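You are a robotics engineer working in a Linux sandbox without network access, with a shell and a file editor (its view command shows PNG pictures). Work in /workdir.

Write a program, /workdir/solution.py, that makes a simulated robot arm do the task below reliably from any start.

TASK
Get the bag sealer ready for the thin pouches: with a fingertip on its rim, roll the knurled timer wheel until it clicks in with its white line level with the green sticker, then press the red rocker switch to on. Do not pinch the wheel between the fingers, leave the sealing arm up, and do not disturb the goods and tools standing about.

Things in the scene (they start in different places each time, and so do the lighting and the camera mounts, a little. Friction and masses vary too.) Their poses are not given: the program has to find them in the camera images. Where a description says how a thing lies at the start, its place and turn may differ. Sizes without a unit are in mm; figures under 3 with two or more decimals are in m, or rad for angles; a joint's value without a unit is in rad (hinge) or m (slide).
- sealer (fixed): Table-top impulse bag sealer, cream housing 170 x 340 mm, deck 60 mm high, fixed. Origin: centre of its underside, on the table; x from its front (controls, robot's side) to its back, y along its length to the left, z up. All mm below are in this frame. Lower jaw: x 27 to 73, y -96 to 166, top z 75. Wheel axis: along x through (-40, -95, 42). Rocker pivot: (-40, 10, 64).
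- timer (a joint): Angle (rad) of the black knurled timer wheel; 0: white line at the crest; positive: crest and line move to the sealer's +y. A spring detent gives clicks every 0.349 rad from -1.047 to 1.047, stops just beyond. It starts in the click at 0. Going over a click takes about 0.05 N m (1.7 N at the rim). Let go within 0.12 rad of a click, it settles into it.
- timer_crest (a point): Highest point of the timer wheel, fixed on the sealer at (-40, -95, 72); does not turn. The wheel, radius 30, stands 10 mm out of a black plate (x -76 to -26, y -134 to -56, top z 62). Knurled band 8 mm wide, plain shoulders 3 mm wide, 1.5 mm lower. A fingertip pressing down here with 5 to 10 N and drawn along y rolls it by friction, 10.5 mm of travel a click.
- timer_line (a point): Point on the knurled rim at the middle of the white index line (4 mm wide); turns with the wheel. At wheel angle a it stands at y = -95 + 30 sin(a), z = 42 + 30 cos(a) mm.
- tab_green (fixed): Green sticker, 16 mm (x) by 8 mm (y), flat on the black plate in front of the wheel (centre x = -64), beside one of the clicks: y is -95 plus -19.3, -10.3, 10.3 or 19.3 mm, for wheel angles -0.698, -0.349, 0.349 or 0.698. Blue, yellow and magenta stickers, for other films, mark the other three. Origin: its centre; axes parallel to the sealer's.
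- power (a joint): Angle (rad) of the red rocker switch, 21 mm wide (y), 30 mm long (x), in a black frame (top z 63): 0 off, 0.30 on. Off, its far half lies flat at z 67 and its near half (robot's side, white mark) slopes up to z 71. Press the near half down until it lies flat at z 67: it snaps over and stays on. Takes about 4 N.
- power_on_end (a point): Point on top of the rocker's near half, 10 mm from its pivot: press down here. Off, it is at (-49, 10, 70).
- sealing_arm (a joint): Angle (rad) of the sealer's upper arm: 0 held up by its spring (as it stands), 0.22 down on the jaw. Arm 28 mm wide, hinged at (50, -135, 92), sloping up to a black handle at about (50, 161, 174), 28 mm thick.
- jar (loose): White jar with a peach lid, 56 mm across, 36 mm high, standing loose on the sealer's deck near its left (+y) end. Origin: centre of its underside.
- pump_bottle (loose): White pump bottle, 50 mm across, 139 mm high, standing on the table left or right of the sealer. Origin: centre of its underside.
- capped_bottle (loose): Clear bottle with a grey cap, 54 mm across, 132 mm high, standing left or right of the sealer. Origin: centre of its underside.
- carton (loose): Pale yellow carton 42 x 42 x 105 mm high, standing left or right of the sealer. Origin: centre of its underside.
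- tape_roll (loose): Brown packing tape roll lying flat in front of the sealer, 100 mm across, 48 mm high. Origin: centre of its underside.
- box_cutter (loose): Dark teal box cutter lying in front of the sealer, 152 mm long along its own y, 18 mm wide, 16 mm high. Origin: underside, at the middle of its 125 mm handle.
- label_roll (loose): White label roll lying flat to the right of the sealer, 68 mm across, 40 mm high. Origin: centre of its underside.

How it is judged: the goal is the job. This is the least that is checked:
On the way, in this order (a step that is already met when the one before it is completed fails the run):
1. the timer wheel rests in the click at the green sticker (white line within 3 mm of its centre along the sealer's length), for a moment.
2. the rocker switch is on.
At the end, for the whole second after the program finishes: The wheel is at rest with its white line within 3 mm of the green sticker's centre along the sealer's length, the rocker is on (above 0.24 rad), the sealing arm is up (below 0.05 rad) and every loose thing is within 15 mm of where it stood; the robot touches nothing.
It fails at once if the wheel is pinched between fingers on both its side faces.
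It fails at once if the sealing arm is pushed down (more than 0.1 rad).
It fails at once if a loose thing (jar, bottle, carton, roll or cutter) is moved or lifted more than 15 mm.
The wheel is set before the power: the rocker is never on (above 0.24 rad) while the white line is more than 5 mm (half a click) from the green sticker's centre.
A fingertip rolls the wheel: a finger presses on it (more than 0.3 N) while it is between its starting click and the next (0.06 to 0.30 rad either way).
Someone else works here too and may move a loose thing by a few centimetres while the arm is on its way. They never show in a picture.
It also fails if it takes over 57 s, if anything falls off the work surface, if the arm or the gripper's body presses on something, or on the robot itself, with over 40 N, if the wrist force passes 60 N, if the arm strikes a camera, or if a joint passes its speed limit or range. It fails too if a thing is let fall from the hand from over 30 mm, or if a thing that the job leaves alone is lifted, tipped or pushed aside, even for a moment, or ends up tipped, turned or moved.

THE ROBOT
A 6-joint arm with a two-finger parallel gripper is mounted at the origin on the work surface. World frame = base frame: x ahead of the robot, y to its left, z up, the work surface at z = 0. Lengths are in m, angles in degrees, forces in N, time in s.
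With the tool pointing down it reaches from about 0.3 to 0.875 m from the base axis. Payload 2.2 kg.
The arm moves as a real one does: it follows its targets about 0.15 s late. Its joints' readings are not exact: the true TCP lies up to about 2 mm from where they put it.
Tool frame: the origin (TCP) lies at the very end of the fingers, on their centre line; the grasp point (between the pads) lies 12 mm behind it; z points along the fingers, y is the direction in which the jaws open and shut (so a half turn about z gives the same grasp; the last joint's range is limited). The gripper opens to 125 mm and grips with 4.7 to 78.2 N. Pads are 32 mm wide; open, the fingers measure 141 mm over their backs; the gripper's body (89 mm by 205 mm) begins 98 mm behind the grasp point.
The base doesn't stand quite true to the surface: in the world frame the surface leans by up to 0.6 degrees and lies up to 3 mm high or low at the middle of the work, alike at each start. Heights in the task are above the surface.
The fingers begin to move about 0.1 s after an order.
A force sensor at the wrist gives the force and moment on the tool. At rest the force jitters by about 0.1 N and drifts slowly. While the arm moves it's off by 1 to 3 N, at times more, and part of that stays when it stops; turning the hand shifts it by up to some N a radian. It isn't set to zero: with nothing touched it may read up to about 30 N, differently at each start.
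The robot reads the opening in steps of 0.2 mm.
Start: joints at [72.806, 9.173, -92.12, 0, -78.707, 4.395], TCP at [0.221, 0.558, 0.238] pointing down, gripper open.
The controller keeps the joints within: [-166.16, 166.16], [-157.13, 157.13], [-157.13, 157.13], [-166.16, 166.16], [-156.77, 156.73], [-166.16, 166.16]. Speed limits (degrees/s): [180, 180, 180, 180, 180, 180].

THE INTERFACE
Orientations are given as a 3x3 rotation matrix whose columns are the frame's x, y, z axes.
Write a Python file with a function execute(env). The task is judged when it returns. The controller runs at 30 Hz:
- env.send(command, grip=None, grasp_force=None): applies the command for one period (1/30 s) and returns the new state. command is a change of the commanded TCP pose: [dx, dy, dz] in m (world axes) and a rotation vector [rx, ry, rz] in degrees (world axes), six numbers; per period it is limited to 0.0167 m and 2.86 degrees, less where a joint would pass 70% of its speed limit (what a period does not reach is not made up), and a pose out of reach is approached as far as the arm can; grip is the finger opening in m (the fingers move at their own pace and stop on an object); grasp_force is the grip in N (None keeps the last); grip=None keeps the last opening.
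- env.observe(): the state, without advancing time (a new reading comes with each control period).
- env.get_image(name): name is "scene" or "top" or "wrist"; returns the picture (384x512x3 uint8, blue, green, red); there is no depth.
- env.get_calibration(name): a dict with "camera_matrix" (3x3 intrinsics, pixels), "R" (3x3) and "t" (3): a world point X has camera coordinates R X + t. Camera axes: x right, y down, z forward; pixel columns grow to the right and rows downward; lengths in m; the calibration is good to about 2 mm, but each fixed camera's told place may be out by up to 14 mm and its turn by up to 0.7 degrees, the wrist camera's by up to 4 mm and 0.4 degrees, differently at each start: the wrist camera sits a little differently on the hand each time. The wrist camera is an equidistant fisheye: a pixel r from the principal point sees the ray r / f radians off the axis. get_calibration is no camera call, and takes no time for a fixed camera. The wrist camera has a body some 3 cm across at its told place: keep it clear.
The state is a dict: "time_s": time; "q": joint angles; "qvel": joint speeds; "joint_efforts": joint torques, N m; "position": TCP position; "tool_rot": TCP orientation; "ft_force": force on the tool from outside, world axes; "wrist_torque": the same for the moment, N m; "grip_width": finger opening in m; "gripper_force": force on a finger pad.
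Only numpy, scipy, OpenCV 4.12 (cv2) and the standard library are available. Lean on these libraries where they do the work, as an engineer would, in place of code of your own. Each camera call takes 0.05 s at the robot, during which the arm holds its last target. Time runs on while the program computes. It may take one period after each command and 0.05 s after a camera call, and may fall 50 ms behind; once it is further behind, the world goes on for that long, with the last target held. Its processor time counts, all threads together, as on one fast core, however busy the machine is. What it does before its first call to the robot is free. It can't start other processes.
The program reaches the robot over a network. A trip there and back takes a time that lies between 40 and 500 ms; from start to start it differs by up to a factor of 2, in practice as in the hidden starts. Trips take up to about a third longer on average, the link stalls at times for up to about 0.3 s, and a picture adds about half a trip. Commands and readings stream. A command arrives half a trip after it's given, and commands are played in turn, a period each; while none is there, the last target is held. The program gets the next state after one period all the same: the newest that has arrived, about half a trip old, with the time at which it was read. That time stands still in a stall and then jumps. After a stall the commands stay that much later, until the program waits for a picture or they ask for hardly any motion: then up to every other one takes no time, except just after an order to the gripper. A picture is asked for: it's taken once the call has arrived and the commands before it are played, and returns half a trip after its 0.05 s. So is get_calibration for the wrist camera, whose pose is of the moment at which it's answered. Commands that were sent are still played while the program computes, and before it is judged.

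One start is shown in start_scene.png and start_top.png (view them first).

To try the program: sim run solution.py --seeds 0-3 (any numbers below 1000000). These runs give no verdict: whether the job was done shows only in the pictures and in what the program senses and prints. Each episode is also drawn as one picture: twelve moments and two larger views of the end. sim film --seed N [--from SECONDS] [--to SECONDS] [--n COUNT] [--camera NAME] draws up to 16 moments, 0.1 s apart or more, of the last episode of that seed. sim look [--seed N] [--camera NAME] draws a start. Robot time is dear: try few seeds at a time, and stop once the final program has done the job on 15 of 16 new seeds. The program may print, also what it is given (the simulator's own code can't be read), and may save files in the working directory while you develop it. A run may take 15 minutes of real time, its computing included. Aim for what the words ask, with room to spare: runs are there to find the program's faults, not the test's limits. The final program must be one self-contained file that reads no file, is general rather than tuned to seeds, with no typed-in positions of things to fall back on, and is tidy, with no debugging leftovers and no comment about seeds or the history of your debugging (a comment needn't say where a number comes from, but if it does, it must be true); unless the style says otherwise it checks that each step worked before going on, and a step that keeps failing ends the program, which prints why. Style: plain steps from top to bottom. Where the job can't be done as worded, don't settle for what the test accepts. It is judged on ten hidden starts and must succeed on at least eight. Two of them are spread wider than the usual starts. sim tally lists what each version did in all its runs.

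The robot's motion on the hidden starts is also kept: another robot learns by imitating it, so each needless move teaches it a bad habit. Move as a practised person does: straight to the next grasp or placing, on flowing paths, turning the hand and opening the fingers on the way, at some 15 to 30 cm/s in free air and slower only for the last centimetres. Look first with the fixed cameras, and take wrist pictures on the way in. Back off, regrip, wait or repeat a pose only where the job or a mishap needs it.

View /workdir/start_scene.png

View /workdir/start_top.png

```bash
cd /workdir; ls -la; sim --help; sim run --help; sim look --help; sim film --help; nproc; python3 -c "import cv2,scipy;print(cv2.__version__,scipy.__version__)"
```

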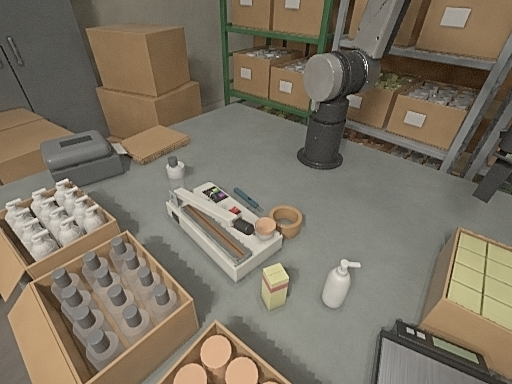

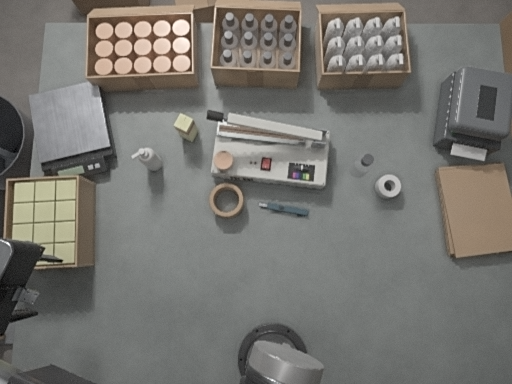

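```text
total 580
drwxr-xr-x  3 agent agent   4096 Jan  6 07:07 .
drwxr-xr-x 23 root  root    4096 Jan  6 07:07 ..
drwxr-xr-x  2 agent agent   4096 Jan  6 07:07 pics
-rw-r--r--  1 agent agent 318664 Jan  1  1970 start_scene.png
-rw-r--r--  1 agent agent 259214 Jan  1  1970 start_top.png
usage: sim [-h] {run,look,film,tally} ...

positional arguments:
  {run,look,film,tally}

options:
  -h, --help            show this help message and exit
usage: sim run [-h] [--seeds SEEDS] [--film] program

positional arguments:
  program

options:
  -h, --help     show this help message and exit
  --seeds SEEDS
  --film
usage: sim look [-h] [--seed SEED] [--camera CAMERA]

options:
  -h, --help       show this help message and exit
  --seed SEED
  --camera CAMERA
usage: sim film [-h] [--seed SEED] [--from START] [--to STOP] [--n N]
                [--camera CAMERA]

options:
  -h, --help       show this help message and exit
  --seed SEED
  --from START
  --to STOP
  --n N
  --camera CAMERA
4
4.12.0 1.16.1
```

```bash
cd /workdir; ls pics; for s in 0 1 2; do sim look --seed $s; done; sim look --seed 0 --camera wrist; sim look --seed 0 --camera top; ls -la pics; sim tally
```

```text
picture: /workdir/pics/look_1.png
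picture: /workdir/pics/look_2.png
picture: /workdir/pics/look_3.png
picture: /workdir/pics/look_4.png
picture: /workdir/pics/look_5.png
total 1468
drwxr-xr-x 2 agent agent   4096 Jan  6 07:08 .
drwxr-xr-x 3 agent agent   4096 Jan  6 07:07 ..
-rw-r--r-- 1 agent agent 321158 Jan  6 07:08 look_1.png
-rw-r--r-- 1 agent agent 330353 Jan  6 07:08 look_2.png
-rw-r--r-- 1 agent agent 321588 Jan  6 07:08 look_3.png
-rw-r--r-- 1 agent agent 252177 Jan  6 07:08 look_4.png
-rw-r--r-- 1 agent agent 261453 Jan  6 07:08 look_5.png
no runs yet
```

```bash
cd /workdir; python3 -c "
import cv2,numpy as np
a=[cv2.imread(f'pics/look_{i}.png') for i in range(1,6)]
print([x.shape for x in a])
cv2.imwrite('m.png',np.vstack([np.hstack(a[:3]),np.hstack(a[3:]+[a[0]*0])]))
t=cv2.imread('start_top.png');cv2.imwrite('z.png',cv2.resize(t[90:230,190:350],None,fx=6,fy=6,interpolation=cv2.INTER_CUBIC))"
```

View /workdir/m.png

View /workdir/z.png

```text
[(384, 512, 3), (384, 512, 3), (384, 512, 3), (384, 512, 3), (384, 512, 3)]
```

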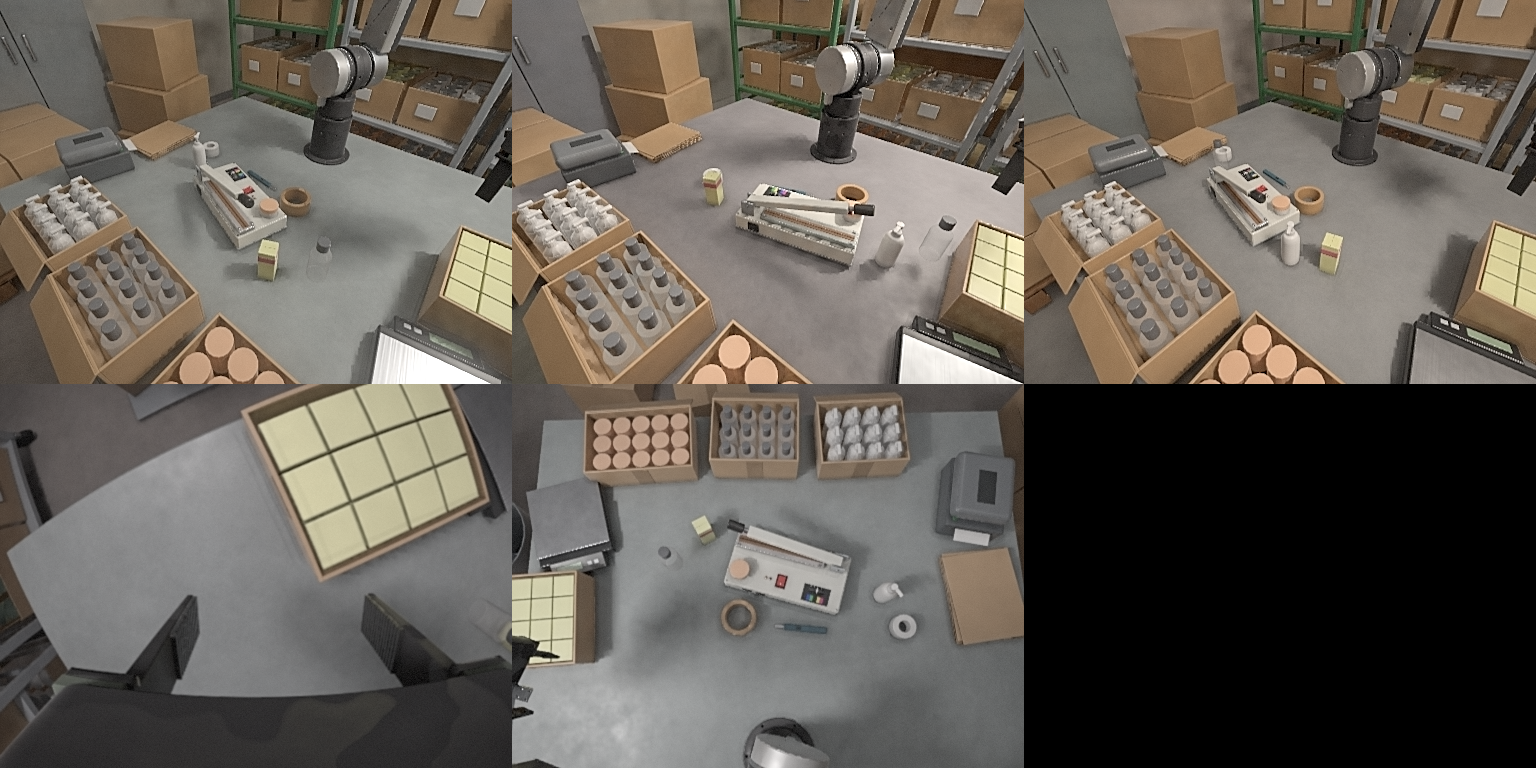

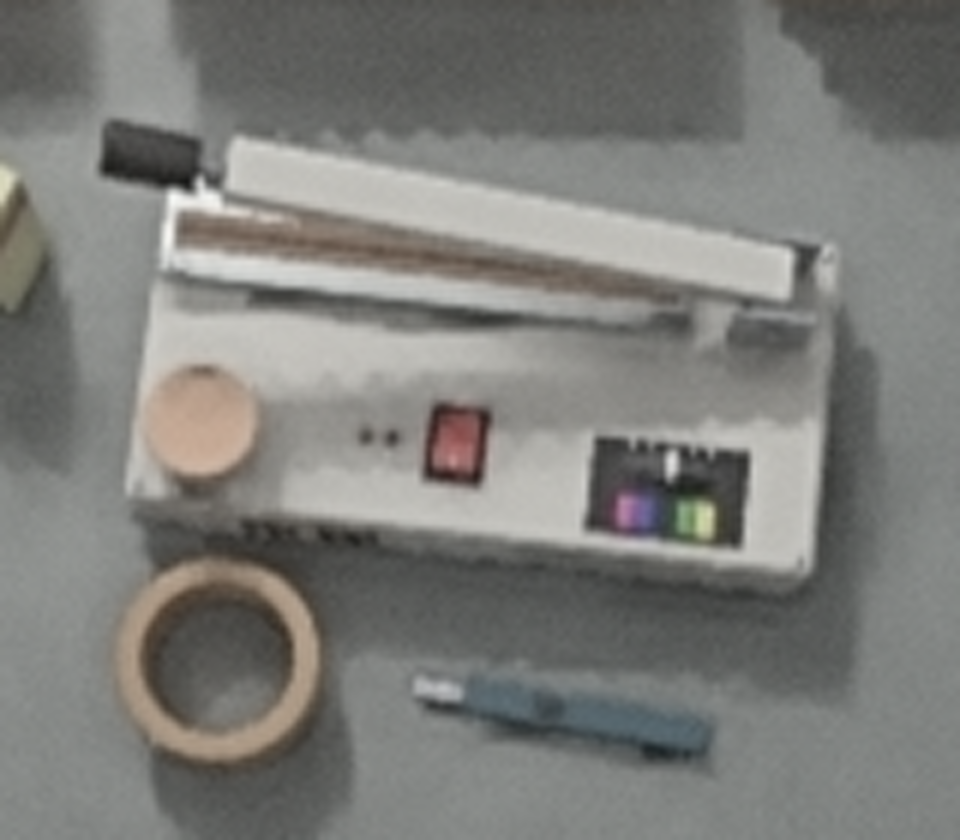

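```bash
cd /workdir; mkdir -p dev; cat > dev/p0.py <<'E'
import numpy as np, cv2, pickle
np.set_printoptions(precision=4,suppress=True)
def execute(env):
    s=env.observe(); print(s)
    d={}
    for n in ("top","scene","wrist"):
        c=env.get_calibration(n); print(n,c, 'pos',-np.array(c['R']).T@c['t'])
        d[n]=(env.get_image(n),c); print(env.observe()['time_s'])
    c=d['wrist'][1]; R=np.array(s['tool_rot'])
    print('cam in tool',R.T@(-np.array(c['R']).T@c['t']-s['position']), R.T@np.array(c['R']).T)
    for i in range(45):
        s=env.send([0]*6,grip=0.0); print(round(s['time_s'],3),round(s['grip_width'],4),end='; ')
    d['closed']=(env.get_image('wrist'),env.get_calibration('wrist'))
    pickle.dump(d,open('/workdir/dev/p0.pkl','wb'))
    cv2.imwrite('/workdir/dev/closed.png',cv2.resize(d['closed'][0],None,fx=2,fy=2,interpolation=cv2.INTER_CUBIC))
E
sim run dev/p0.py --seeds 0
```

```text
seed 0: ran (3.86 s)
  peaks (forces smoothed over 0.04 s; joint_speed as a share of its limit): {'wrist_N': 0.77, 'joint_speed': 0.0}
  printed:
    {'time_s': 0.0, 'q': array([ 72.8082,   9.5301, -92.6865,   0.1332, -78.6887,   4.3919]), 'qvel': array([ 0.0039,  0.3546, -0.7264,  0.0851, -0.2082, -0.0082]), 'joint_efforts': array([  0.0716, -40.0548,  29.8402,  -1.8047,  -0.1524,   0.0076]), 'position': array([0.2182, 0.5529, 0.2294]), 'tool_rot': array([[ 0.3682,  0.9297, -0.0068],
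           [ 0.9296, -0.3683, -0.0144],
           [-0.0159, -0.0011, -0.9999]]), 'ft_force': array([  3.7797,   7.3101, -12.2474]), 'wrist_torque': array([ 0.184 , -0.2277, -0.0782]), 'gripper_force': 0.0, 'grip_width': 0.12509499999999998}
    top {'camera_matrix': array([[404.6971,   0.    , 260.5761],
           [  0.    , 404.6971, 192.192 ],
           [  0.    ,   0.    ,   1.    ]]), 'R': array([[-0.0316, -0.9995, -0.0101],
           [-0.9786,  0.033 , -0.2031],
           [ 0.2033,  0.0035, -0.9791]]), 't': array([0.0227, 0.5035, 1.1258])} pos [0.2646 0.0022 1.2047]
    0.15
    scene {'camera_matrix': array([[268.0639,   0.    , 255.3853],
           [  0.    , 268.0639, 194.8558],
           [  0.    ,   0.    ,   1.    ]]), 'R': array([[-0.6696,  0.7425,  0.0184],
           [ 0.4731,  0.4454, -0.7601],
           [-0.5726, -0.5002, -0.6495]]), 't': array([ 0.3011, -0.174 ,  1.1842])} pos [0.962  0.4463 0.6314]
    0.3667
    wrist {'camera_matrix': array([[297.3186,   0.    , 258.8105],
           [  0.    , 297.3186, 188.8649],
           [  0.    ,   0.    ,   1.    ]]), 'R': array([[ 0.9294, -0.3691, -0.0012],
           [-0.3546, -0.8935,  0.2754],
           [-0.1027, -0.2556, -0.9613]]), 't': array([0.0179, 0.5356, 0.6023])} pos [0.2352 0.6391 0.4315]
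    0.6917
    cam in tool [ 0.0831 -0.0162 -0.2034] [[-0.0009 -0.9656 -0.2601]
     [ 1.     -0.0008 -0.0004]
     [ 0.0001 -0.2601  0.9656]]
    0.717 0.1251; 0.717 0.1251; 0.792 0.1251; 0.825 0.1251; 0.858 0.1251; 0.883 0.1251; 0.925 0.1251; 0.95 0.1231; 0.992 0.1156; 1.025 0.108; 1.058 0.0995; 1.075 0.0952; 1.117 0.0839; 1.158 0.0725; 1.175 0.068; 1.225 0.0542; 1.258 0.0451; 1.283 0.0382; 1.325 0.0266; 1.35 0.0197; 1.392 0.0091; 1.425 0.0045; 1.458 0.0022; 1.492 0.0012; 1.525 0.0006; 1.558 0.0004; 1.583 0.0004; 1.625 0.0004; 1.658 0.0004; 1.7 0.0004; 1.725 0.0004; 1.758 0.0004; 1.792 0.0004; 1.825 0.0004; 1.85 0.0004; 1.892 0.0004; 1.925 0.0004; 1.958 0.0004; 2.0 0.0004; 2.025 0.0004; 2.05 0.0004; 2.1 0.0004; 2.125 0.0004; 2.158 0.0004; 2.192 0.0004; 
seed 0 drawn, picture: /workdir/pics/film_1_0.png
1 run
```

View /workdir/dev/closed.png

View /workdir/pics/film_1_0.png

```bash
cd /workdir; mkdir -p dev/tops; for s in $(seq 0 39); do p=$(sim look --seed $s --camera top | awk '{print $2}'); mv $p dev/tops/$s.png; done; python3 -c "
import cv2,numpy as np
a=[cv2.imread(f'dev/tops/{i}.png')[60:290,120:420] for i in range(40)]
cv2.imwrite('m.png',np.vstack([np.hstack(a[i:i+6]) for i in range(0,36,6)]))"
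```

View /workdir/m.png

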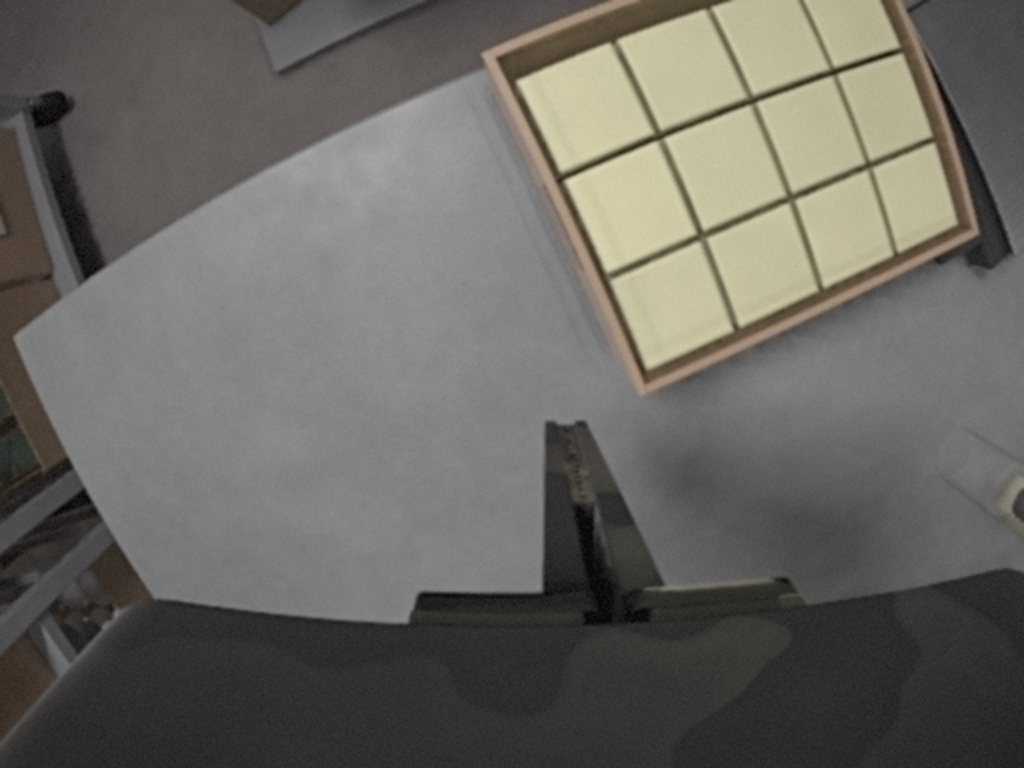

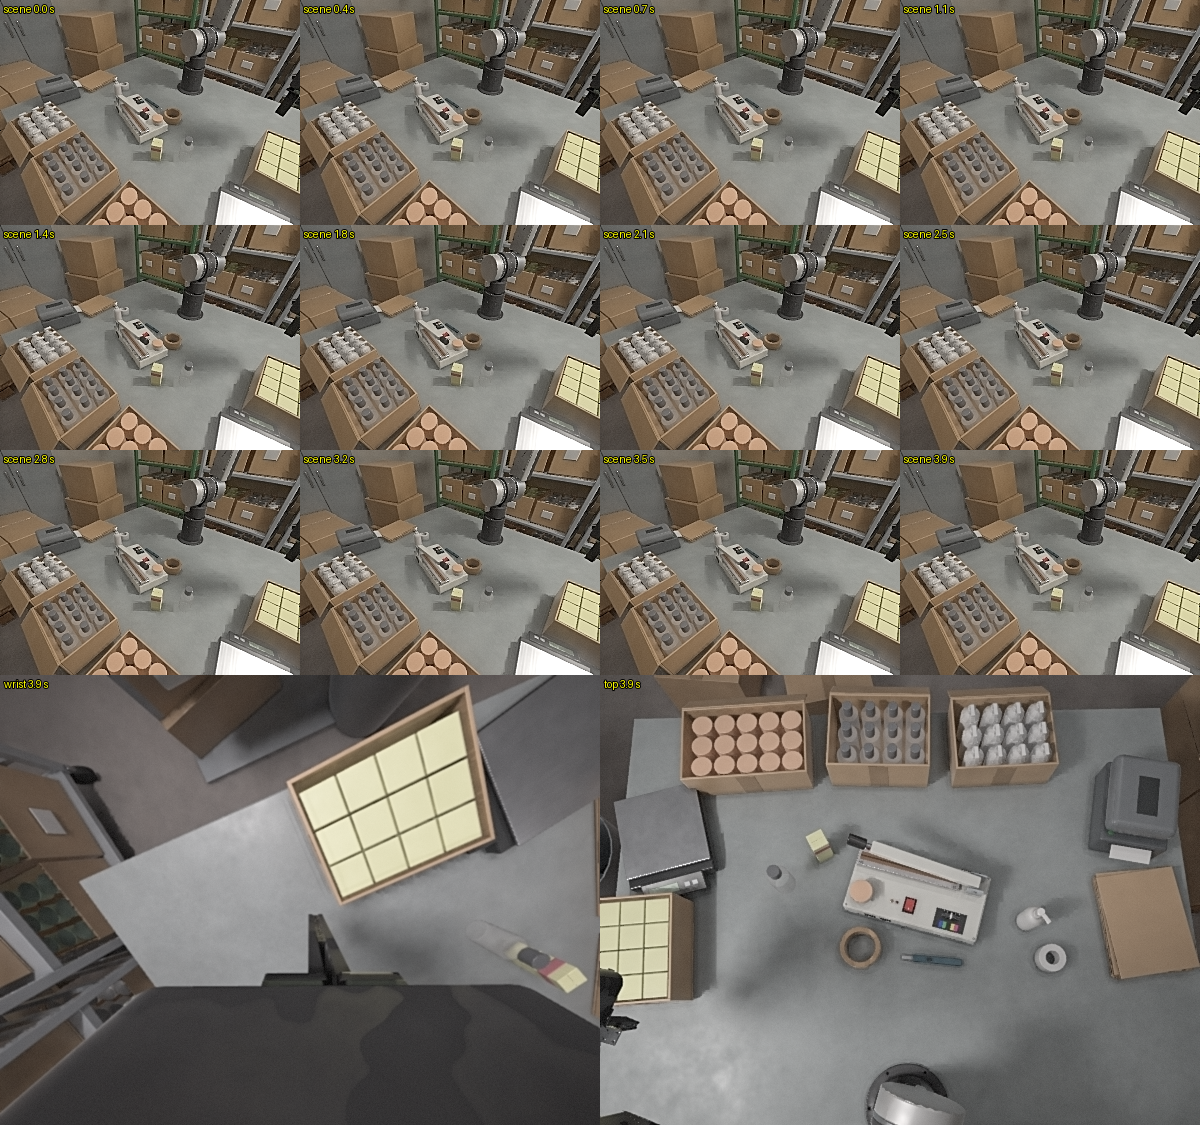

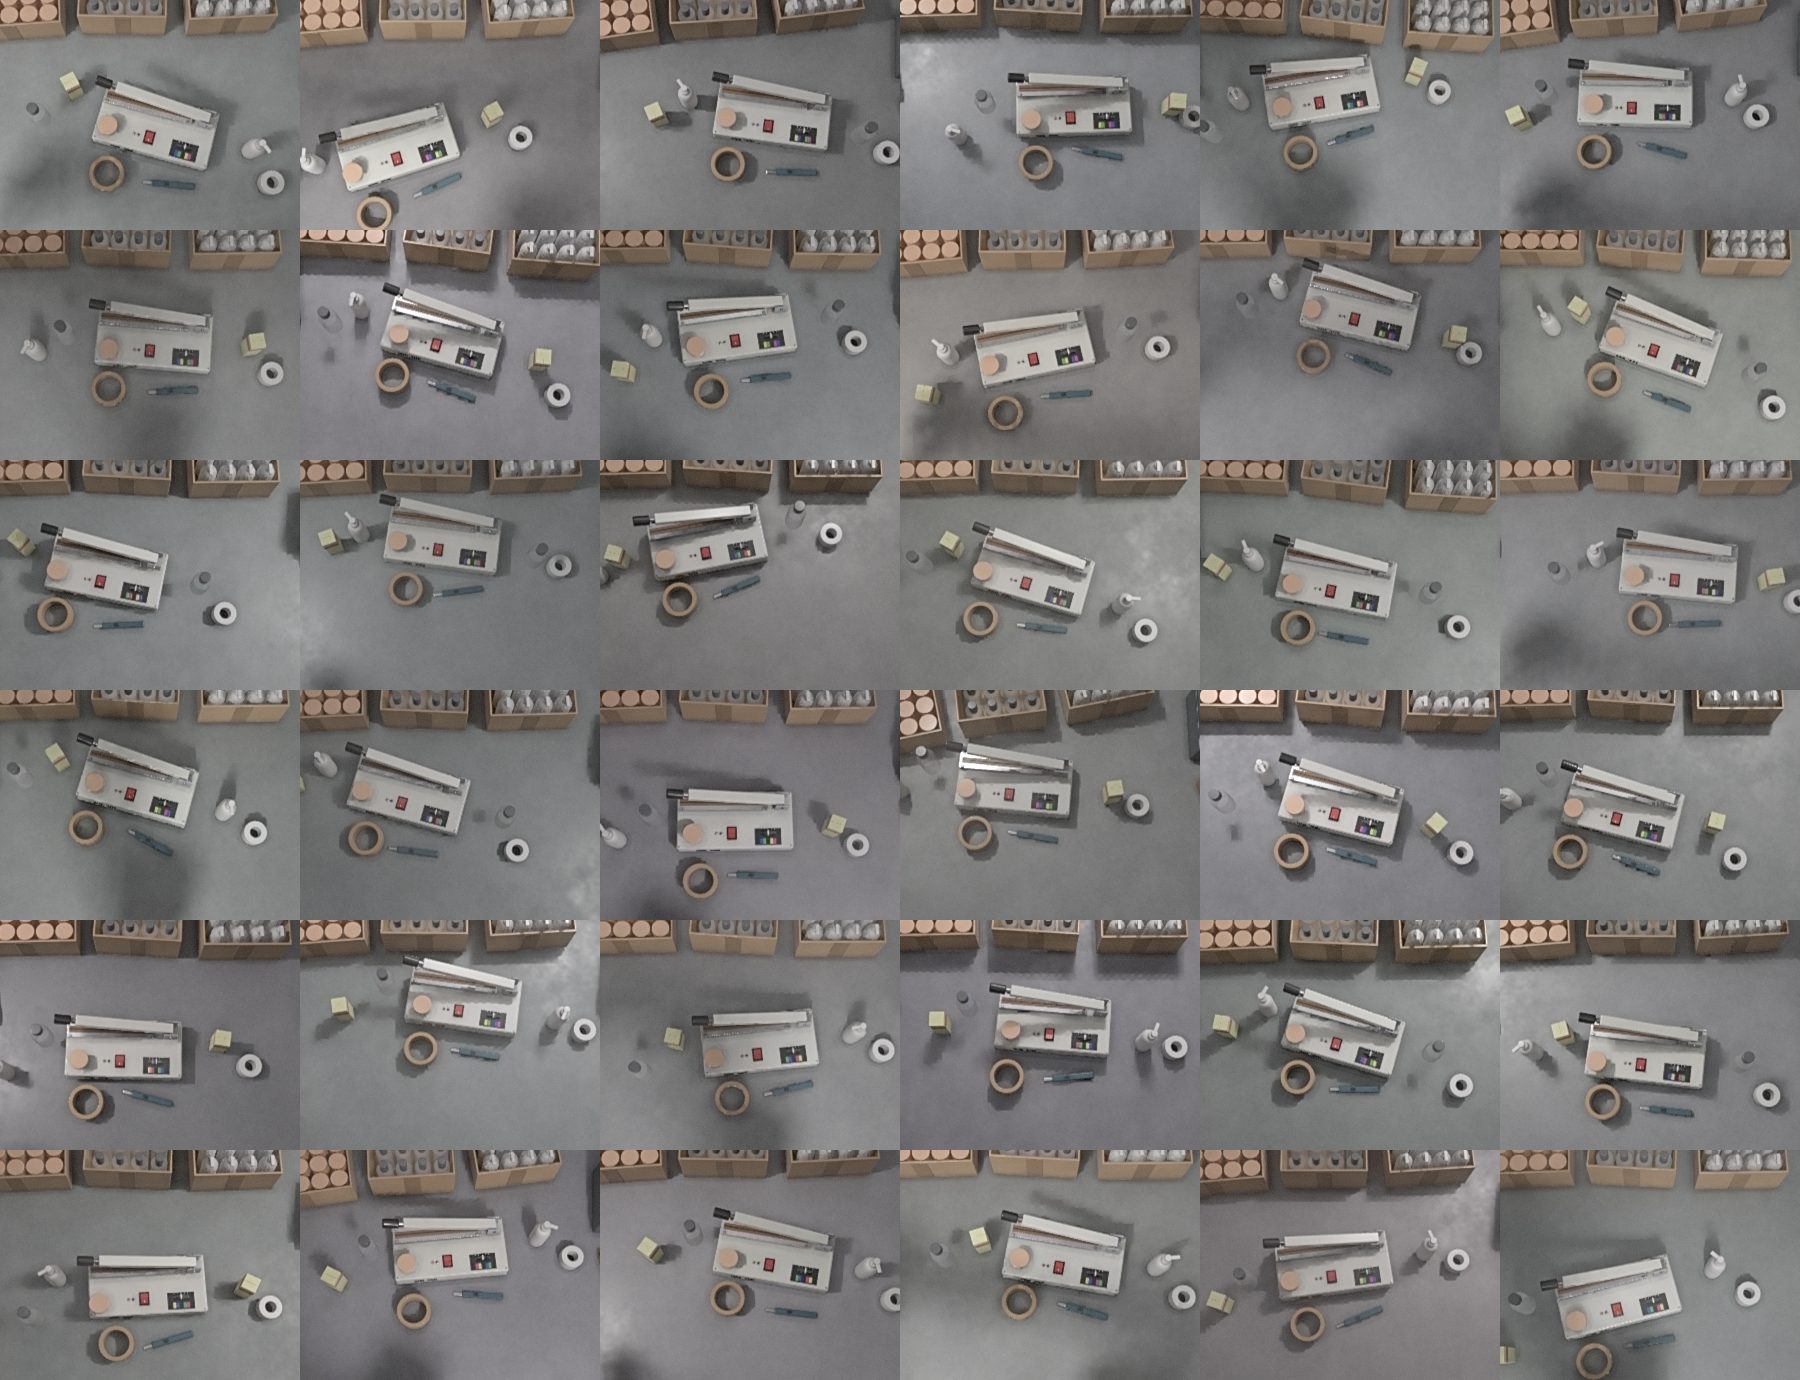

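```bash
cd /workdir; cat > dev/top.py <<'E'
import numpy as np, cv2, pickle, time
d=pickle.load(open('dev/p0.pkl','rb')); cal=d['top'][1]
out=[]
for i in range(40):
    im=cv2.imread(f'dev/tops/{i}.png')
    f=cv2.GaussianBlur(im,(0,0),0.8).astype(np.float32)+1
    b,g,r=cv2.split(f)
    red=(r-np.maximum(g,b))/r
    m=(red>0.33).astype(np.uint8)
    n,l,st,ce=cv2.connectedComponentsWithStats(m)
    print(i,[(int(st[k,4]),ce[k].round().tolist(),round(float(red[l==k].max()),2), f[l==k].mean(0).round().tolist()) for k in range(1,n) if st[k,4]>8][:6])
E
python3 dev/top.py
```

```text
0 [(89, [269.0, 197.0], 0.48, [77.0, 78.0, 133.0])]
1 [(83, [216.0, 218.0], 0.49, [92.0, 94.0, 160.0])]
2 [(86, [288.0, 186.0], 0.5, [69.0, 69.0, 120.0])]
3 [(84, [290.0, 177.0], 0.49, [75.0, 76.0, 129.0])]
4 [(80, [239.0, 162.0], 0.49, [73.0, 74.0, 128.0])]
5 [(77, [251.0, 167.0], 0.5, [75.0, 76.0, 131.0])]
6 [(50, [270.0, 179.0], 0.43, [70.0, 71.0, 115.0])]
7 [(71, [256.0, 174.0], 0.44, [85.0, 85.0, 137.0])]
8 [(84, [255.0, 170.0], 0.49, [67.0, 68.0, 116.0])]
9 [(84, [253.0, 189.0], 0.51, [77.0, 79.0, 138.0])]
10 [(77, [274.0, 149.0], 0.48, [64.0, 65.0, 111.0])]
11 [(81, [273.0, 180.0], 0.49, [77.0, 79.0, 136.0])]
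12 [(82, [220.0, 181.0], 0.49, [71.0, 72.0, 123.0])]
13 [(56, [258.0, 149.0], 0.45, [75.0, 76.0, 123.0])]
14 [(15, [108.0, 38.0], 0.37, [31.0, 43.0, 66.0]), (11, [127.0, 56.0], 0.35, [33.0, 47.0, 71.0]), (77, [225.0, 153.0], 0.49, [70.0, 71.0, 123.0])]
15 [(44, [245.0, 183.0], 0.42, [98.0, 99.0, 157.0])]
16 [(83, [250.0, 191.0], 0.49, [72.0, 73.0, 124.0])]
17 [(54, [294.0, 179.0], 0.43, [87.0, 88.0, 141.0])]
18 [(78, [250.0, 164.0], 0.5, [61.0, 62.0, 106.0])]
19 [(57, [221.0, 173.0], 0.44, [80.0, 80.0, 129.0])]
20 [(9, [102.0, 63.0], 0.39, [26.0, 39.0, 61.0]), (9, [141.0, 62.0], 0.38, [26.0, 39.0, 60.0]), (93, [251.0, 203.0], 0.49, [70.0, 70.0, 123.0])]
21 [(21, [229.0, 164.0], 0.38, [97.0, 98.0, 152.0])]
22 [(84, [255.0, 184.0], 0.46, [93.0, 93.0, 155.0])]
23 [(11, [114.0, 40.0], 0.37, [33.0, 48.0, 73.0]), (76, [236.0, 188.0], 0.47, [81.0, 82.0, 135.0])]
24 [(78, [240.0, 201.0], 0.47, [82.0, 83.0, 138.0])]
25 [(21, [278.0, 149.0], 0.39, [111.0, 111.0, 173.0])]
26 [(72, [277.0, 194.0], 0.47, [70.0, 71.0, 119.0])]
27 [(10, [118.0, 40.0], 0.36, [36.0, 50.0, 77.0]), (40, [269.0, 171.0], 0.45, [76.0, 76.0, 124.0])]
28 [(74, [256.0, 183.0], 0.45, [84.0, 84.0, 137.0])]
29 [(84, [260.0, 204.0], 0.48, [79.0, 80.0, 136.0])]
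30 [(76, [264.0, 208.0], 0.47, [83.0, 84.0, 139.0])]
31 [(75, [267.0, 170.0], 0.48, [80.0, 81.0, 138.0])]
32 [(89, [289.0, 174.0], 0.5, [66.0, 68.0, 118.0])]
33 [(88, [278.0, 177.0], 0.49, [74.0, 75.0, 129.0])]
34 [(51, [251.0, 186.0], 0.43, [86.0, 87.0, 140.0])]
35 [(43, [237.0, 219.0], 0.42, [100.0, 101.0, 161.0])]
36 [(9, [103.0, 41.0], 0.37, [32.0, 45.0, 69.0]), (11, [121.0, 42.0], 0.35, [35.0, 48.0, 73.0]), (9, [177.0, 58.0], 0.37, [29.0, 44.0, 67.0]), (15, [262.0, 206.0], 0.37, [92.0, 92.0, 142.0])]
37 [(92, [263.0, 198.0], 0.49, [73.0, 74.0, 128.0])]
38 [(47, [258.0, 185.0], 0.43, [99.0, 100.0, 161.0])]
39 [(10, [108.0, 50.0], 0.38, [31.0, 44.0, 68.0]), (9, [108.0, 66.0], 0.39, [27.0, 40.0, 63.0]), (11, [126.0, 67.0], 0.38, [31.0, 45.0, 69.0]), (11, [145.0, 66.0], 0.38, [31.0, 44.0, 67.0]), (74, [250.0, 148.0], 0.48, [72.0, 73.0, 123.0])]
```

```bash
cd /workdir; cat > dev/lib.py <<'E'
import numpy as np, cv2, pickle
from scipy.spatial.transform import Rotation as Rot
np.set_printoptions(precision=4,suppress=True,linewidth=200)
def rz(a): return Rot.from_euler('z',a).as_matrix()
def project(cal,X):
    c=X@np.array(cal['R']).T+cal['t']; K=np.array(cal['camera_matrix'])
    return c[...,:2]/c[...,2:]*K[0,0]+K[:2,2]
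def onplane(cal,uv,z):
    K=np.array(cal['camera_matrix']);R=np.array(cal['R']);o=-R.T@cal['t']
    d=R.T@np.linalg.solve(K,[uv[0],uv[1],1]); return o+d*(z-o[2])/d[2]
def find(im,cal):
    f=cv2.GaussianBlur(im.astype(np.float32),(0,0),2); b,g,r=cv2.split(f)
    red=r-np.maximum(g,b)-abs(g-b)
    pk=np.argwhere((red==cv2.dilate(red,np.ones((15,15))))&(red>12))
    gray=cv2.cvtColor(im,cv2.COLOR_BGR2GRAY).astype(np.float32)
    X,Y=np.meshgrid(np.arange(-82,-9,3),np.arange(-155,60,3),indexing='ij')
    T=np.ones(X.shape,np.float32); T[(X>-76)&(X<-26)&(Y>-134)&(Y<-56)]=0; T[(abs(X+40)<19)&(abs(Y-10)<14)]=0.2
    P=np.stack([X+40,Y-10,0*X],-1)/1000
    res=[]
    for v,u in pk:
        o=onplane(cal,(u,v),0.065)
        for yaw in np.radians(np.arange(-70,71,2)):
            uv=project(cal,P@rz(yaw).T+o).astype(np.float32)
            s=cv2.matchTemplate(cv2.remap(gray,uv,None,cv2.INTER_LINEAR),T,cv2.TM_CCOEFF_NORMED)[0,0]
            res.append((s,u,v,yaw,o))
    s,u,v,yaw,o=max(res,key=lambda r:r[0])
    return s,o-rz(yaw)@[-.04,.01,.065],yaw,len(pk),max([r[0] for r in res if (r[1],r[2])!=(u,v)]+[0]),red[v,u]
E
cat > dev/top.py <<'E'
from lib import *
import time
cal=pickle.load(open('dev/p0.pkl','rb'))['top'][1]
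for i in range(40):
    t=time.time();r=find(cv2.imread(f'dev/tops/{i}.png'),cal);print(i,r,round(time.time()-t,3))
E
python3 dev/top.py
cat dev/lib.py > dev/p1.py; cat >> dev/p1.py <<'E'
def execute(env):
    s=env.observe(); cal=env.get_calibration('top'); im=env.get_image('top')
    sc,o,yaw,*_=find(im,cal); print(sc,o,np.degrees(yaw))
    tag=f'{o[0]*1000:.0f}_{o[1]*1000:.0f}'
    s=env.observe(); print(s['position'],s['time_s'])
    P=[np.array(s['position']),Rot.from_matrix(s['tool_rot'])]
    Rt=Rot.from_matrix(rz(yaw)@np.diag([1,-1,-1.]))
    log=[]; pics=[]
    def send(c):
        s=env.send(c,grip=0.0,grasp_force=40); log.append(np.r_[s['time_s'],P[0],s['position'],s['ft_force']]); return s
    def move(p,T):
        p=o+rz(yaw)@p; n=int(T*30); p0=P[0].copy(); dr=(Rt*P[1].inv()).as_rotvec(degrees=True); l=0
        for i in range(1,n+1):
            u=i/n;u=u*u*(3-2*u); P[0]=p0+(p-p0)*u; send(np.r_[(p-p0)*(u-l),dr*(u-l)]); l=u
        P[1]=Rt
    def pic():
        for i in range(10): send([0]*6)
        im=env.get_image('wrist');c=env.get_calibration('wrist');s=env.observe();pics.append((im,c,s));print(s['time_s'],P[0],s['position']-P[0],s['ft_force'],s['q'], (Rot.from_matrix(s['tool_rot'])*Rt.inv()).as_rotvec(degrees=True))
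    move([-.04,-.03,.22],3.0);pic()
    move([-.04,-.05,.14],1.0);pic()
    move([-.04,-.095,.10],1.0);pic()
    move([-.06,.01,.10],1.0);pic()
    move([-.04,-.03,.085],1.0);pic()
    f0=env.observe()['ft_force'][2]; n0=len(log)
    for i in range(250):
        P[0]=P[0]+[0,0,-.00015]; s=send([0,0,-.00015,0,0,0])
        if s['ft_force'][2]-f0>5: break
    pic()
    move([-.04,-.03,.10],.7)
    print(np.array(log[-60:])[:,[0,3,6,7,8,9]])
    pickle.dump((o,yaw,pics,log),open(f'/workdir/dev/p1_{tag}.pkl','wb'))
    cv2.imwrite('/workdir/m.png',np.vstack([np.hstack([p[0] for p in pics[i:i+3]]) for i in (0,3)]))
E
sim run dev/p1.py --seeds 0
```

View /workdir/m.png

```text
0 (np.float32(0.880179), array([ 0.5234, -0.0407, -0.    ]), np.float64(-0.3490658503988659), 3, np.float32(0.24830072), np.float32(64.81835)) 0.113
1 (np.float32(0.8983293), array([ 0.4718,  0.1366, -0.    ]), np.float64(0.2792526803190927), 1, 0, np.float32(75.85249)) 0.043
2 (np.float32(0.87514913), array([ 0.5568, -0.0917, -0.    ]), np.float64(-0.20943951023931956), 2, np.float32(0.43196568), np.float32(62.70893)) 0.079
3 (np.float32(0.849584), array([ 0.5829, -0.0918, -0.    ]), np.float64(-0.03490658503988659), 3, np.float32(0.55208135), np.float32(64.432045)) 0.08
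4 (np.float32(0.8707743), array([ 0.6344,  0.062 , -0.    ]), np.float64(0.13962634015954636), 2, np.float32(0.20680377), np.float32(61.978638)) 0.056
5 (np.float32(0.9022727), array([ 0.6163,  0.0189, -0.    ]), np.float64(-0.06981317007977318), 1, 0, np.float32(63.413963)) 0.037
6 (np.float32(0.8298577), array([ 0.5769, -0.0391, -0.    ]), np.float64(-0.17453292519943295), 1, 0, np.float32(44.20404)) 0.031
7 (np.float32(0.796873), array([ 0.5898, -0.0053, -0.    ]), np.float64(-0.3490658503988659), 8, np.float32(0.43042633), np.float32(61.020477)) 0.189
8 (np.float32(0.88873047), array([ 0.6085,  0.0145, -0.    ]), np.float64(0.10471975511965978), 1, 0, np.float32(55.860268)) 0.033
9 (np.float32(0.88089424), array([ 0.5553,  0.0233, -0.    ]), np.float64(0.13962634015954636), 6, np.float32(0.52109164), np.float32(70.03855)) 0.149
10 (np.float32(0.9110548), array([ 0.6676, -0.0594, -0.    ]), np.float64(-0.3141592653589793), 1, 0, np.float32(53.68312)) 0.032
11 (np.float32(0.89610213), array([ 0.5694, -0.0552, -0.    ]), np.float64(-0.3839724354387525), 2, np.float32(0.1853755), np.float32(65.95131)) 0.054
12 (np.float32(0.87910074), array([ 0.5769,  0.1019, -0.    ]), np.float64(-0.2792526803190927), 2, np.float32(0.046399117), np.float32(61.462624)) 0.055
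13 (np.float32(0.89910865), array([ 0.6688, -0.0071, -0.    ]), np.float64(-0.17453292519943295), 1, 0, np.float32(49.18991)) 0.032
14 (np.float32(0.88423485), array([ 0.6663,  0.1025, -0.    ]), np.float64(0.13962634015954636), 2, np.float32(0.07024665), np.float32(62.009697)) 0.054
15 (np.float32(0.8984986), array([ 0.5648,  0.0285, -0.    ]), np.float64(-0.3141592653589793), 2, 0, np.float32(56.66455)) 0.056
16 (np.float32(0.90360194), array([ 0.5451,  0.017 , -0.    ]), np.float64(-0.24434609527920614), 2, np.float32(0.0032018325), np.float32(60.929916)) 0.054
17 (np.float32(0.8878043), array([ 0.5746, -0.1085, -0.    ]), np.float64(-0.17453292519943295), 3, np.float32(0.3852057), np.float32(55.07534)) 0.076
18 (np.float32(0.832859), array([ 0.6235,  0.0112, -0.    ]), np.float64(-0.3490658503988659), 1, 0, np.float32(51.781586)) 0.032
19 (np.float32(0.8907901), array([ 0.6   ,  0.0975, -0.    ]), np.float64(-0.3141592653589793), 2, np.float32(0.10368855), np.float32(51.538162)) 0.071
20 (np.float32(0.899754), array([ 0.5131,  0.0231, -0.    ]), np.float64(-0.03490658503988659), 2, np.float32(0.16247474), np.float32(64.03667)) 0.063
21 (np.float32(0.91306335), array([ 0.6266,  0.0802, -0.    ]), np.float64(-0.13962634015954636), 1, 0, np.float32(47.55845)) 0.032
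22 (np.float32(0.8403515), array([ 0.5639,  0.0024, -0.    ]), np.float64(-0.3141592653589793), 10, np.float32(0.48035374), np.float32(73.522705)) 0.237
23 (np.float32(0.8605461), array([ 0.5509,  0.0548, -0.    ]), np.float64(-0.3141592653589793), 1, 0, np.float32(62.094856)) 0.032
24 (np.float32(0.8834729), array([ 0.5197,  0.0559, -0.    ]), np.float64(-0.06981317007977318), 7, np.float32(0.46668682), np.float32(63.17431)) 0.169
25 (np.float32(0.8515282), array([ 0.6631, -0.0671, -0.    ]), np.float64(-0.20943951023931956), 2, np.float32(0.50171655), np.float32(55.493988)) 0.055
26 (np.float32(0.84147656), array([ 0.5349, -0.048 , -0.    ]), np.float64(0.06981317007977318), 2, np.float32(0.16946547), np.float32(53.553642)) 0.055
27 (np.float32(0.7268488), array([ 0.5949, -0.0369, -0.    ]), np.float64(-0.17453292519943295), 8, np.float32(0.48801747), np.float32(51.883217)) 0.191
28 (np.float32(0.811446), array([ 0.563 , -0.0045, -0.    ]), np.float64(-0.3490658503988659), 1, 0, np.float32(62.7659)) 0.033
29 (np.float32(0.8916111), array([ 0.5044, -0.0107, -0.    ]), np.float64(-0.17453292519943295), 2, np.float32(0.19007272), np.float32(64.7831)) 0.054
30 (np.float32(0.8984141), array([ 0.4949, -0.0121, -0.    ]), np.float64(0.0), 2, np.float32(0.3324881), np.float32(61.820564)) 0.055
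31 (np.float32(0.8908349), array([ 0.6068, -0.0232, -0.    ]), np.float64(0.03490658503988659), 2, np.float32(0.30189177), np.float32(64.29425)) 0.054
32 (np.float32(0.8950923), array([ 0.5887, -0.0973, -0.    ]), np.float64(-0.24434609527920614), 2, np.float32(0.2298438), np.float32(60.396156)) 0.054
33 (np.float32(0.8763686), array([ 0.5837, -0.0681, -0.    ]), np.float64(-0.24434609527920614), 2, np.float32(0.21660405), np.float32(64.34531)) 0.055
34 (np.float32(0.858494), array([ 0.561,  0.026, -0.   ]), np.float64(0.06981317007977318), 1, 0, np.float32(53.852325)) 0.032
35 (np.float32(0.86287993), array([ 0.4699,  0.0754, -0.    ]), np.float64(0.17453292519943295), 2, np.float32(0.15660281), np.float32(58.24022)) 0.054
36 (np.float32(0.7406009), array([ 0.4956, -0.0133, -0.    ]), np.float64(-0.17453292519943295), 7, np.float32(0.4536177), np.float32(44.771347)) 0.164
37 (np.float32(0.8860212), array([ 0.5246, -0.0171, -0.    ]), np.float64(-0.17453292519943295), 2, np.float32(0.29073262), np.float32(65.57655)) 0.054
38 (np.float32(0.868354), array([ 0.5597,  0.003 , -0.    ]), np.float64(0.0), 2, np.float32(0.1592389), np.float32(61.901604)) 0.055
39 (np.float32(0.8519619), array([ 0.6757,  0.0133, -0.    ]), np.float64(-0.17453292519943295), 2, np.float32(0.074504435), np.float32(57.510376)) 0.055
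seed 0: ran (20.65 s)
  peaks (forces smoothed over 0.04 s; joint_speed as a share of its limit): {'wrist_N': 14.63, 'joint_speed': 0.24}
  printed:
    0.87945014 [ 0.5234 -0.0407 -0.    ] -20.0
    [0.2182 0.5529 0.2294] 0.15
    3.825 [ 0.4756 -0.0552  0.22  ] [0.0025 0.0052 0.0092] [  9.2174  -0.749  -12.4544] [  -0.1663   -8.4423 -110.8692   -0.4048  -76.7268   19.8564] [-0.397  -0.8452  0.0674]
    5.4917 [ 0.4687 -0.074   0.14  ] [0.0028 0.0052 0.0093] [  9.5278  -0.9648 -12.1551] [  -2.5036   -5.4915 -116.9862   -0.3512  -67.6225   17.5969] [-0.3633 -0.8681  0.0306]
    7.15 [ 0.4533 -0.1163  0.1   ] [0.0027 0.0053 0.0093] [  9.2952  -0.6031 -12.4791] [  -7.8571   -3.9468 -120.1465   -0.2807  -62.8985   12.2195] [-0.3712 -0.8593  0.0493]
    8.7917 [ 0.4705 -0.0108  0.1   ] [0.0027 0.0046 0.0091] [  9.6222  -0.8786 -12.4207] [   5.2002   -3.3192 -119.5993   -0.5035  -62.8964   25.4528] [-0.3715 -0.8617 -0.0264]
    10.45 [ 0.4756 -0.0552  0.085 ] [0.0026 0.0052 0.0092] [  9.4342  -0.635  -12.4225] [  -0.1831   -1.1246 -119.2235   -0.4185  -61.0458   19.9712] [-0.3693 -0.8547  0.0455]
    18.5333 [ 0.4756 -0.0552  0.0517] [0.0026 0.005  0.0111] [5.5083 0.5484 1.9842] [  -0.2035    1.514  -120.4055   -0.4512  -57.3064   20.0072] [-0.3826 -0.7735  0.0304]
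    [[ 16.925    0.0559   0.0663   9.6732  -0.8333 -12.4077]
     [ 16.9417   0.0558   0.0662   9.357   -0.9337 -12.4795]
     [ 16.9833   0.0556   0.066    9.6855  -0.7561 -12.1584]
     [ 17.0167   0.0555   0.0659   9.5092  -0.7875 -12.2414]
     [ 17.05     0.0553   0.0658   9.5969  -1.0318 -12.2077]
     [ 17.0833   0.0552   0.0656   9.5993  -0.9052 -11.973 ]
     [ 17.1167   0.055    0.0655   9.5327  -0.6784 -12.0324]
     [ 17.15     0.0549   0.0653   9.2494  -0.7957 -12.1305]
     [ 17.1833   0.0547   0.0651   9.3036  -0.7523 -12.2573]
     [ 17.2167   0.0546   0.065    9.5106  -0.8323 -12.4611]
     [ 17.2417   0.0544   0.0649   9.5444  -0.8299 -12.1959]
     [ 17.2833   0.0543   0.0647   9.4362  -0.6643 -12.2515]
     [ 17.3083   0.0541   0.0646   9.188   -0.8336 -12.4574]
     [ 17.35     0.054    0.0644   9.4812  -0.8864 -12.5453]
     [ 17.3833   0.0538   0.0642   9.5712  -0.9888 -12.3957]
     [ 17.4167   0.0537   0.0641   9.3387  -0.9181 -12.6873]
     [ 17.45     0.0535   0.064    9.3305  -0.8931 -12.3828]
     [ 17.4833   0.0534   0.0638   9.5176  -0.832  -12.6929]
     [ 17.525    0.0532   0.0636   9.3505  -0.6863 -12.5876]
     [ 17.5583   0.0531   0.0635   9.2299  -0.8726 -12.7349]
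     [ 17.5833   0.0529   0.0634   9.3674  -0.8516 -12.4988]
     [ 17.6167   0.0528   0.0632   9.4677  -0.7506 -12.5619]
     [ 17.6417   0.0526   0.0631   9.5705  -0.7778 -12.5752]
     [ 17.6667   0.0525   0.063    9.1598  -0.9007 -12.3886]
     [ 17.7167   0.0523   0.0629   8.5417  -0.383  -11.2049]
     [ 17.75     0.0522   0.0628   8.7688  -0.5526  -9.3956]
     [ 17.7833   0.052    0.0629   8.3497  -0.5795  -9.8093]
     [ 17.8167   0.0519   0.0628   7.9448  -0.5273  -8.2335]
     [ 17.8417   0.0517   0.0628   7.9023  -0.0752  -5.8357]
     [ 17.8917   0.0517   0.0628   7.1907   0.1922  -4.5981]
     [ 17.9      0.0517   0.0628   7.1301   0.0155  -5.1839]
     [ 17.9417   0.0517   0.0628   6.8156  -0.0114  -3.7531]
     [ 17.975    0.0517   0.0628   6.5033   0.2682  -2.7236]
     [ 18.0167   0.0517   0.0628   6.0376   0.3129  -1.3227]
     [ 18.05     0.0517   0.0628   6.0572   0.3215  -0.1573]
     [ 18.0833   0.0517   0.0628   5.9363   0.4485   0.4521]
     [ 18.1083   0.0517   0.0628   5.7563   0.5163   0.7822]
     [ 18.15     0.0517   0.0628   5.7084   0.4839   1.6069]
     [ 18.1833   0.0517   0.0628   5.6318   0.4437   1.7512]
     [ 18.5667   0.052    0.0628   5.4372   0.6054   2.0316]
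     [ 18.5917   0.0529   0.0628   5.4123   0.5741   2.1476]
     [ 18.6333   0.0544   0.0628   5.5644   0.4318   1.756 ]
     [ 18.6667   0.0563   0.0628   5.3273   0.5347   1.9776]
     [ 18.7      0.0586   0.0628   5.5966   0.5049   1.9163]
     [ 18.7333   0.0613   0.0628   5.5613   0.7389   2.1051]
     [ 18.7583   0.0642   0.0628   5.4046   0.621    1.9842]
     [ 18.8      0.0674   0.0628   5.6923   0.5477   0.4744]
     [ 18.825    0.0707   0.0628   6.9118   0.2762  -3.0749]
     [ 18.8667   0.0741   0.0629   9.9175  -0.5033 -12.1259]
     [ 18.8917   0.0776   0.0631  10.735   -0.6411 -13.4592]
     [ 18.925    0.081    0.0641   9.6311  -0.9154 -13.6886]
     [ 18.9583   0.0843   0.0659   8.5317  -0.2888 -13.5953]
     [ 18.9917   0.0875   0.0686   8.8451  -1.355  -13.866 ]
     [ 19.0333   0.0904   0.0727   8.7037  -0.75   -12.8393]
     [ 19.0667   0.0931   0.0765   8.33    -1.1619 -12.906 ]
     [ 19.1      0.0954   0.0803   9.3913  -1.0673 -12.2483]
     [ 19.1333   0.0973   0.0841   8.8549  -1.6665 -12.1124]
     [ 19.1667   0.0988   0.0878   9.2935  -1.353  -11.6925]
     [ 19.2083   0.0997   0.0921   8.8701  -0.7013 -11.384 ]
     [ 19.2333   0.1      0.0945   8.3748  -0.372  -11.7582]]
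seed 0 drawn, picture: /workdir/pics/film_2_0.png
1 run
```

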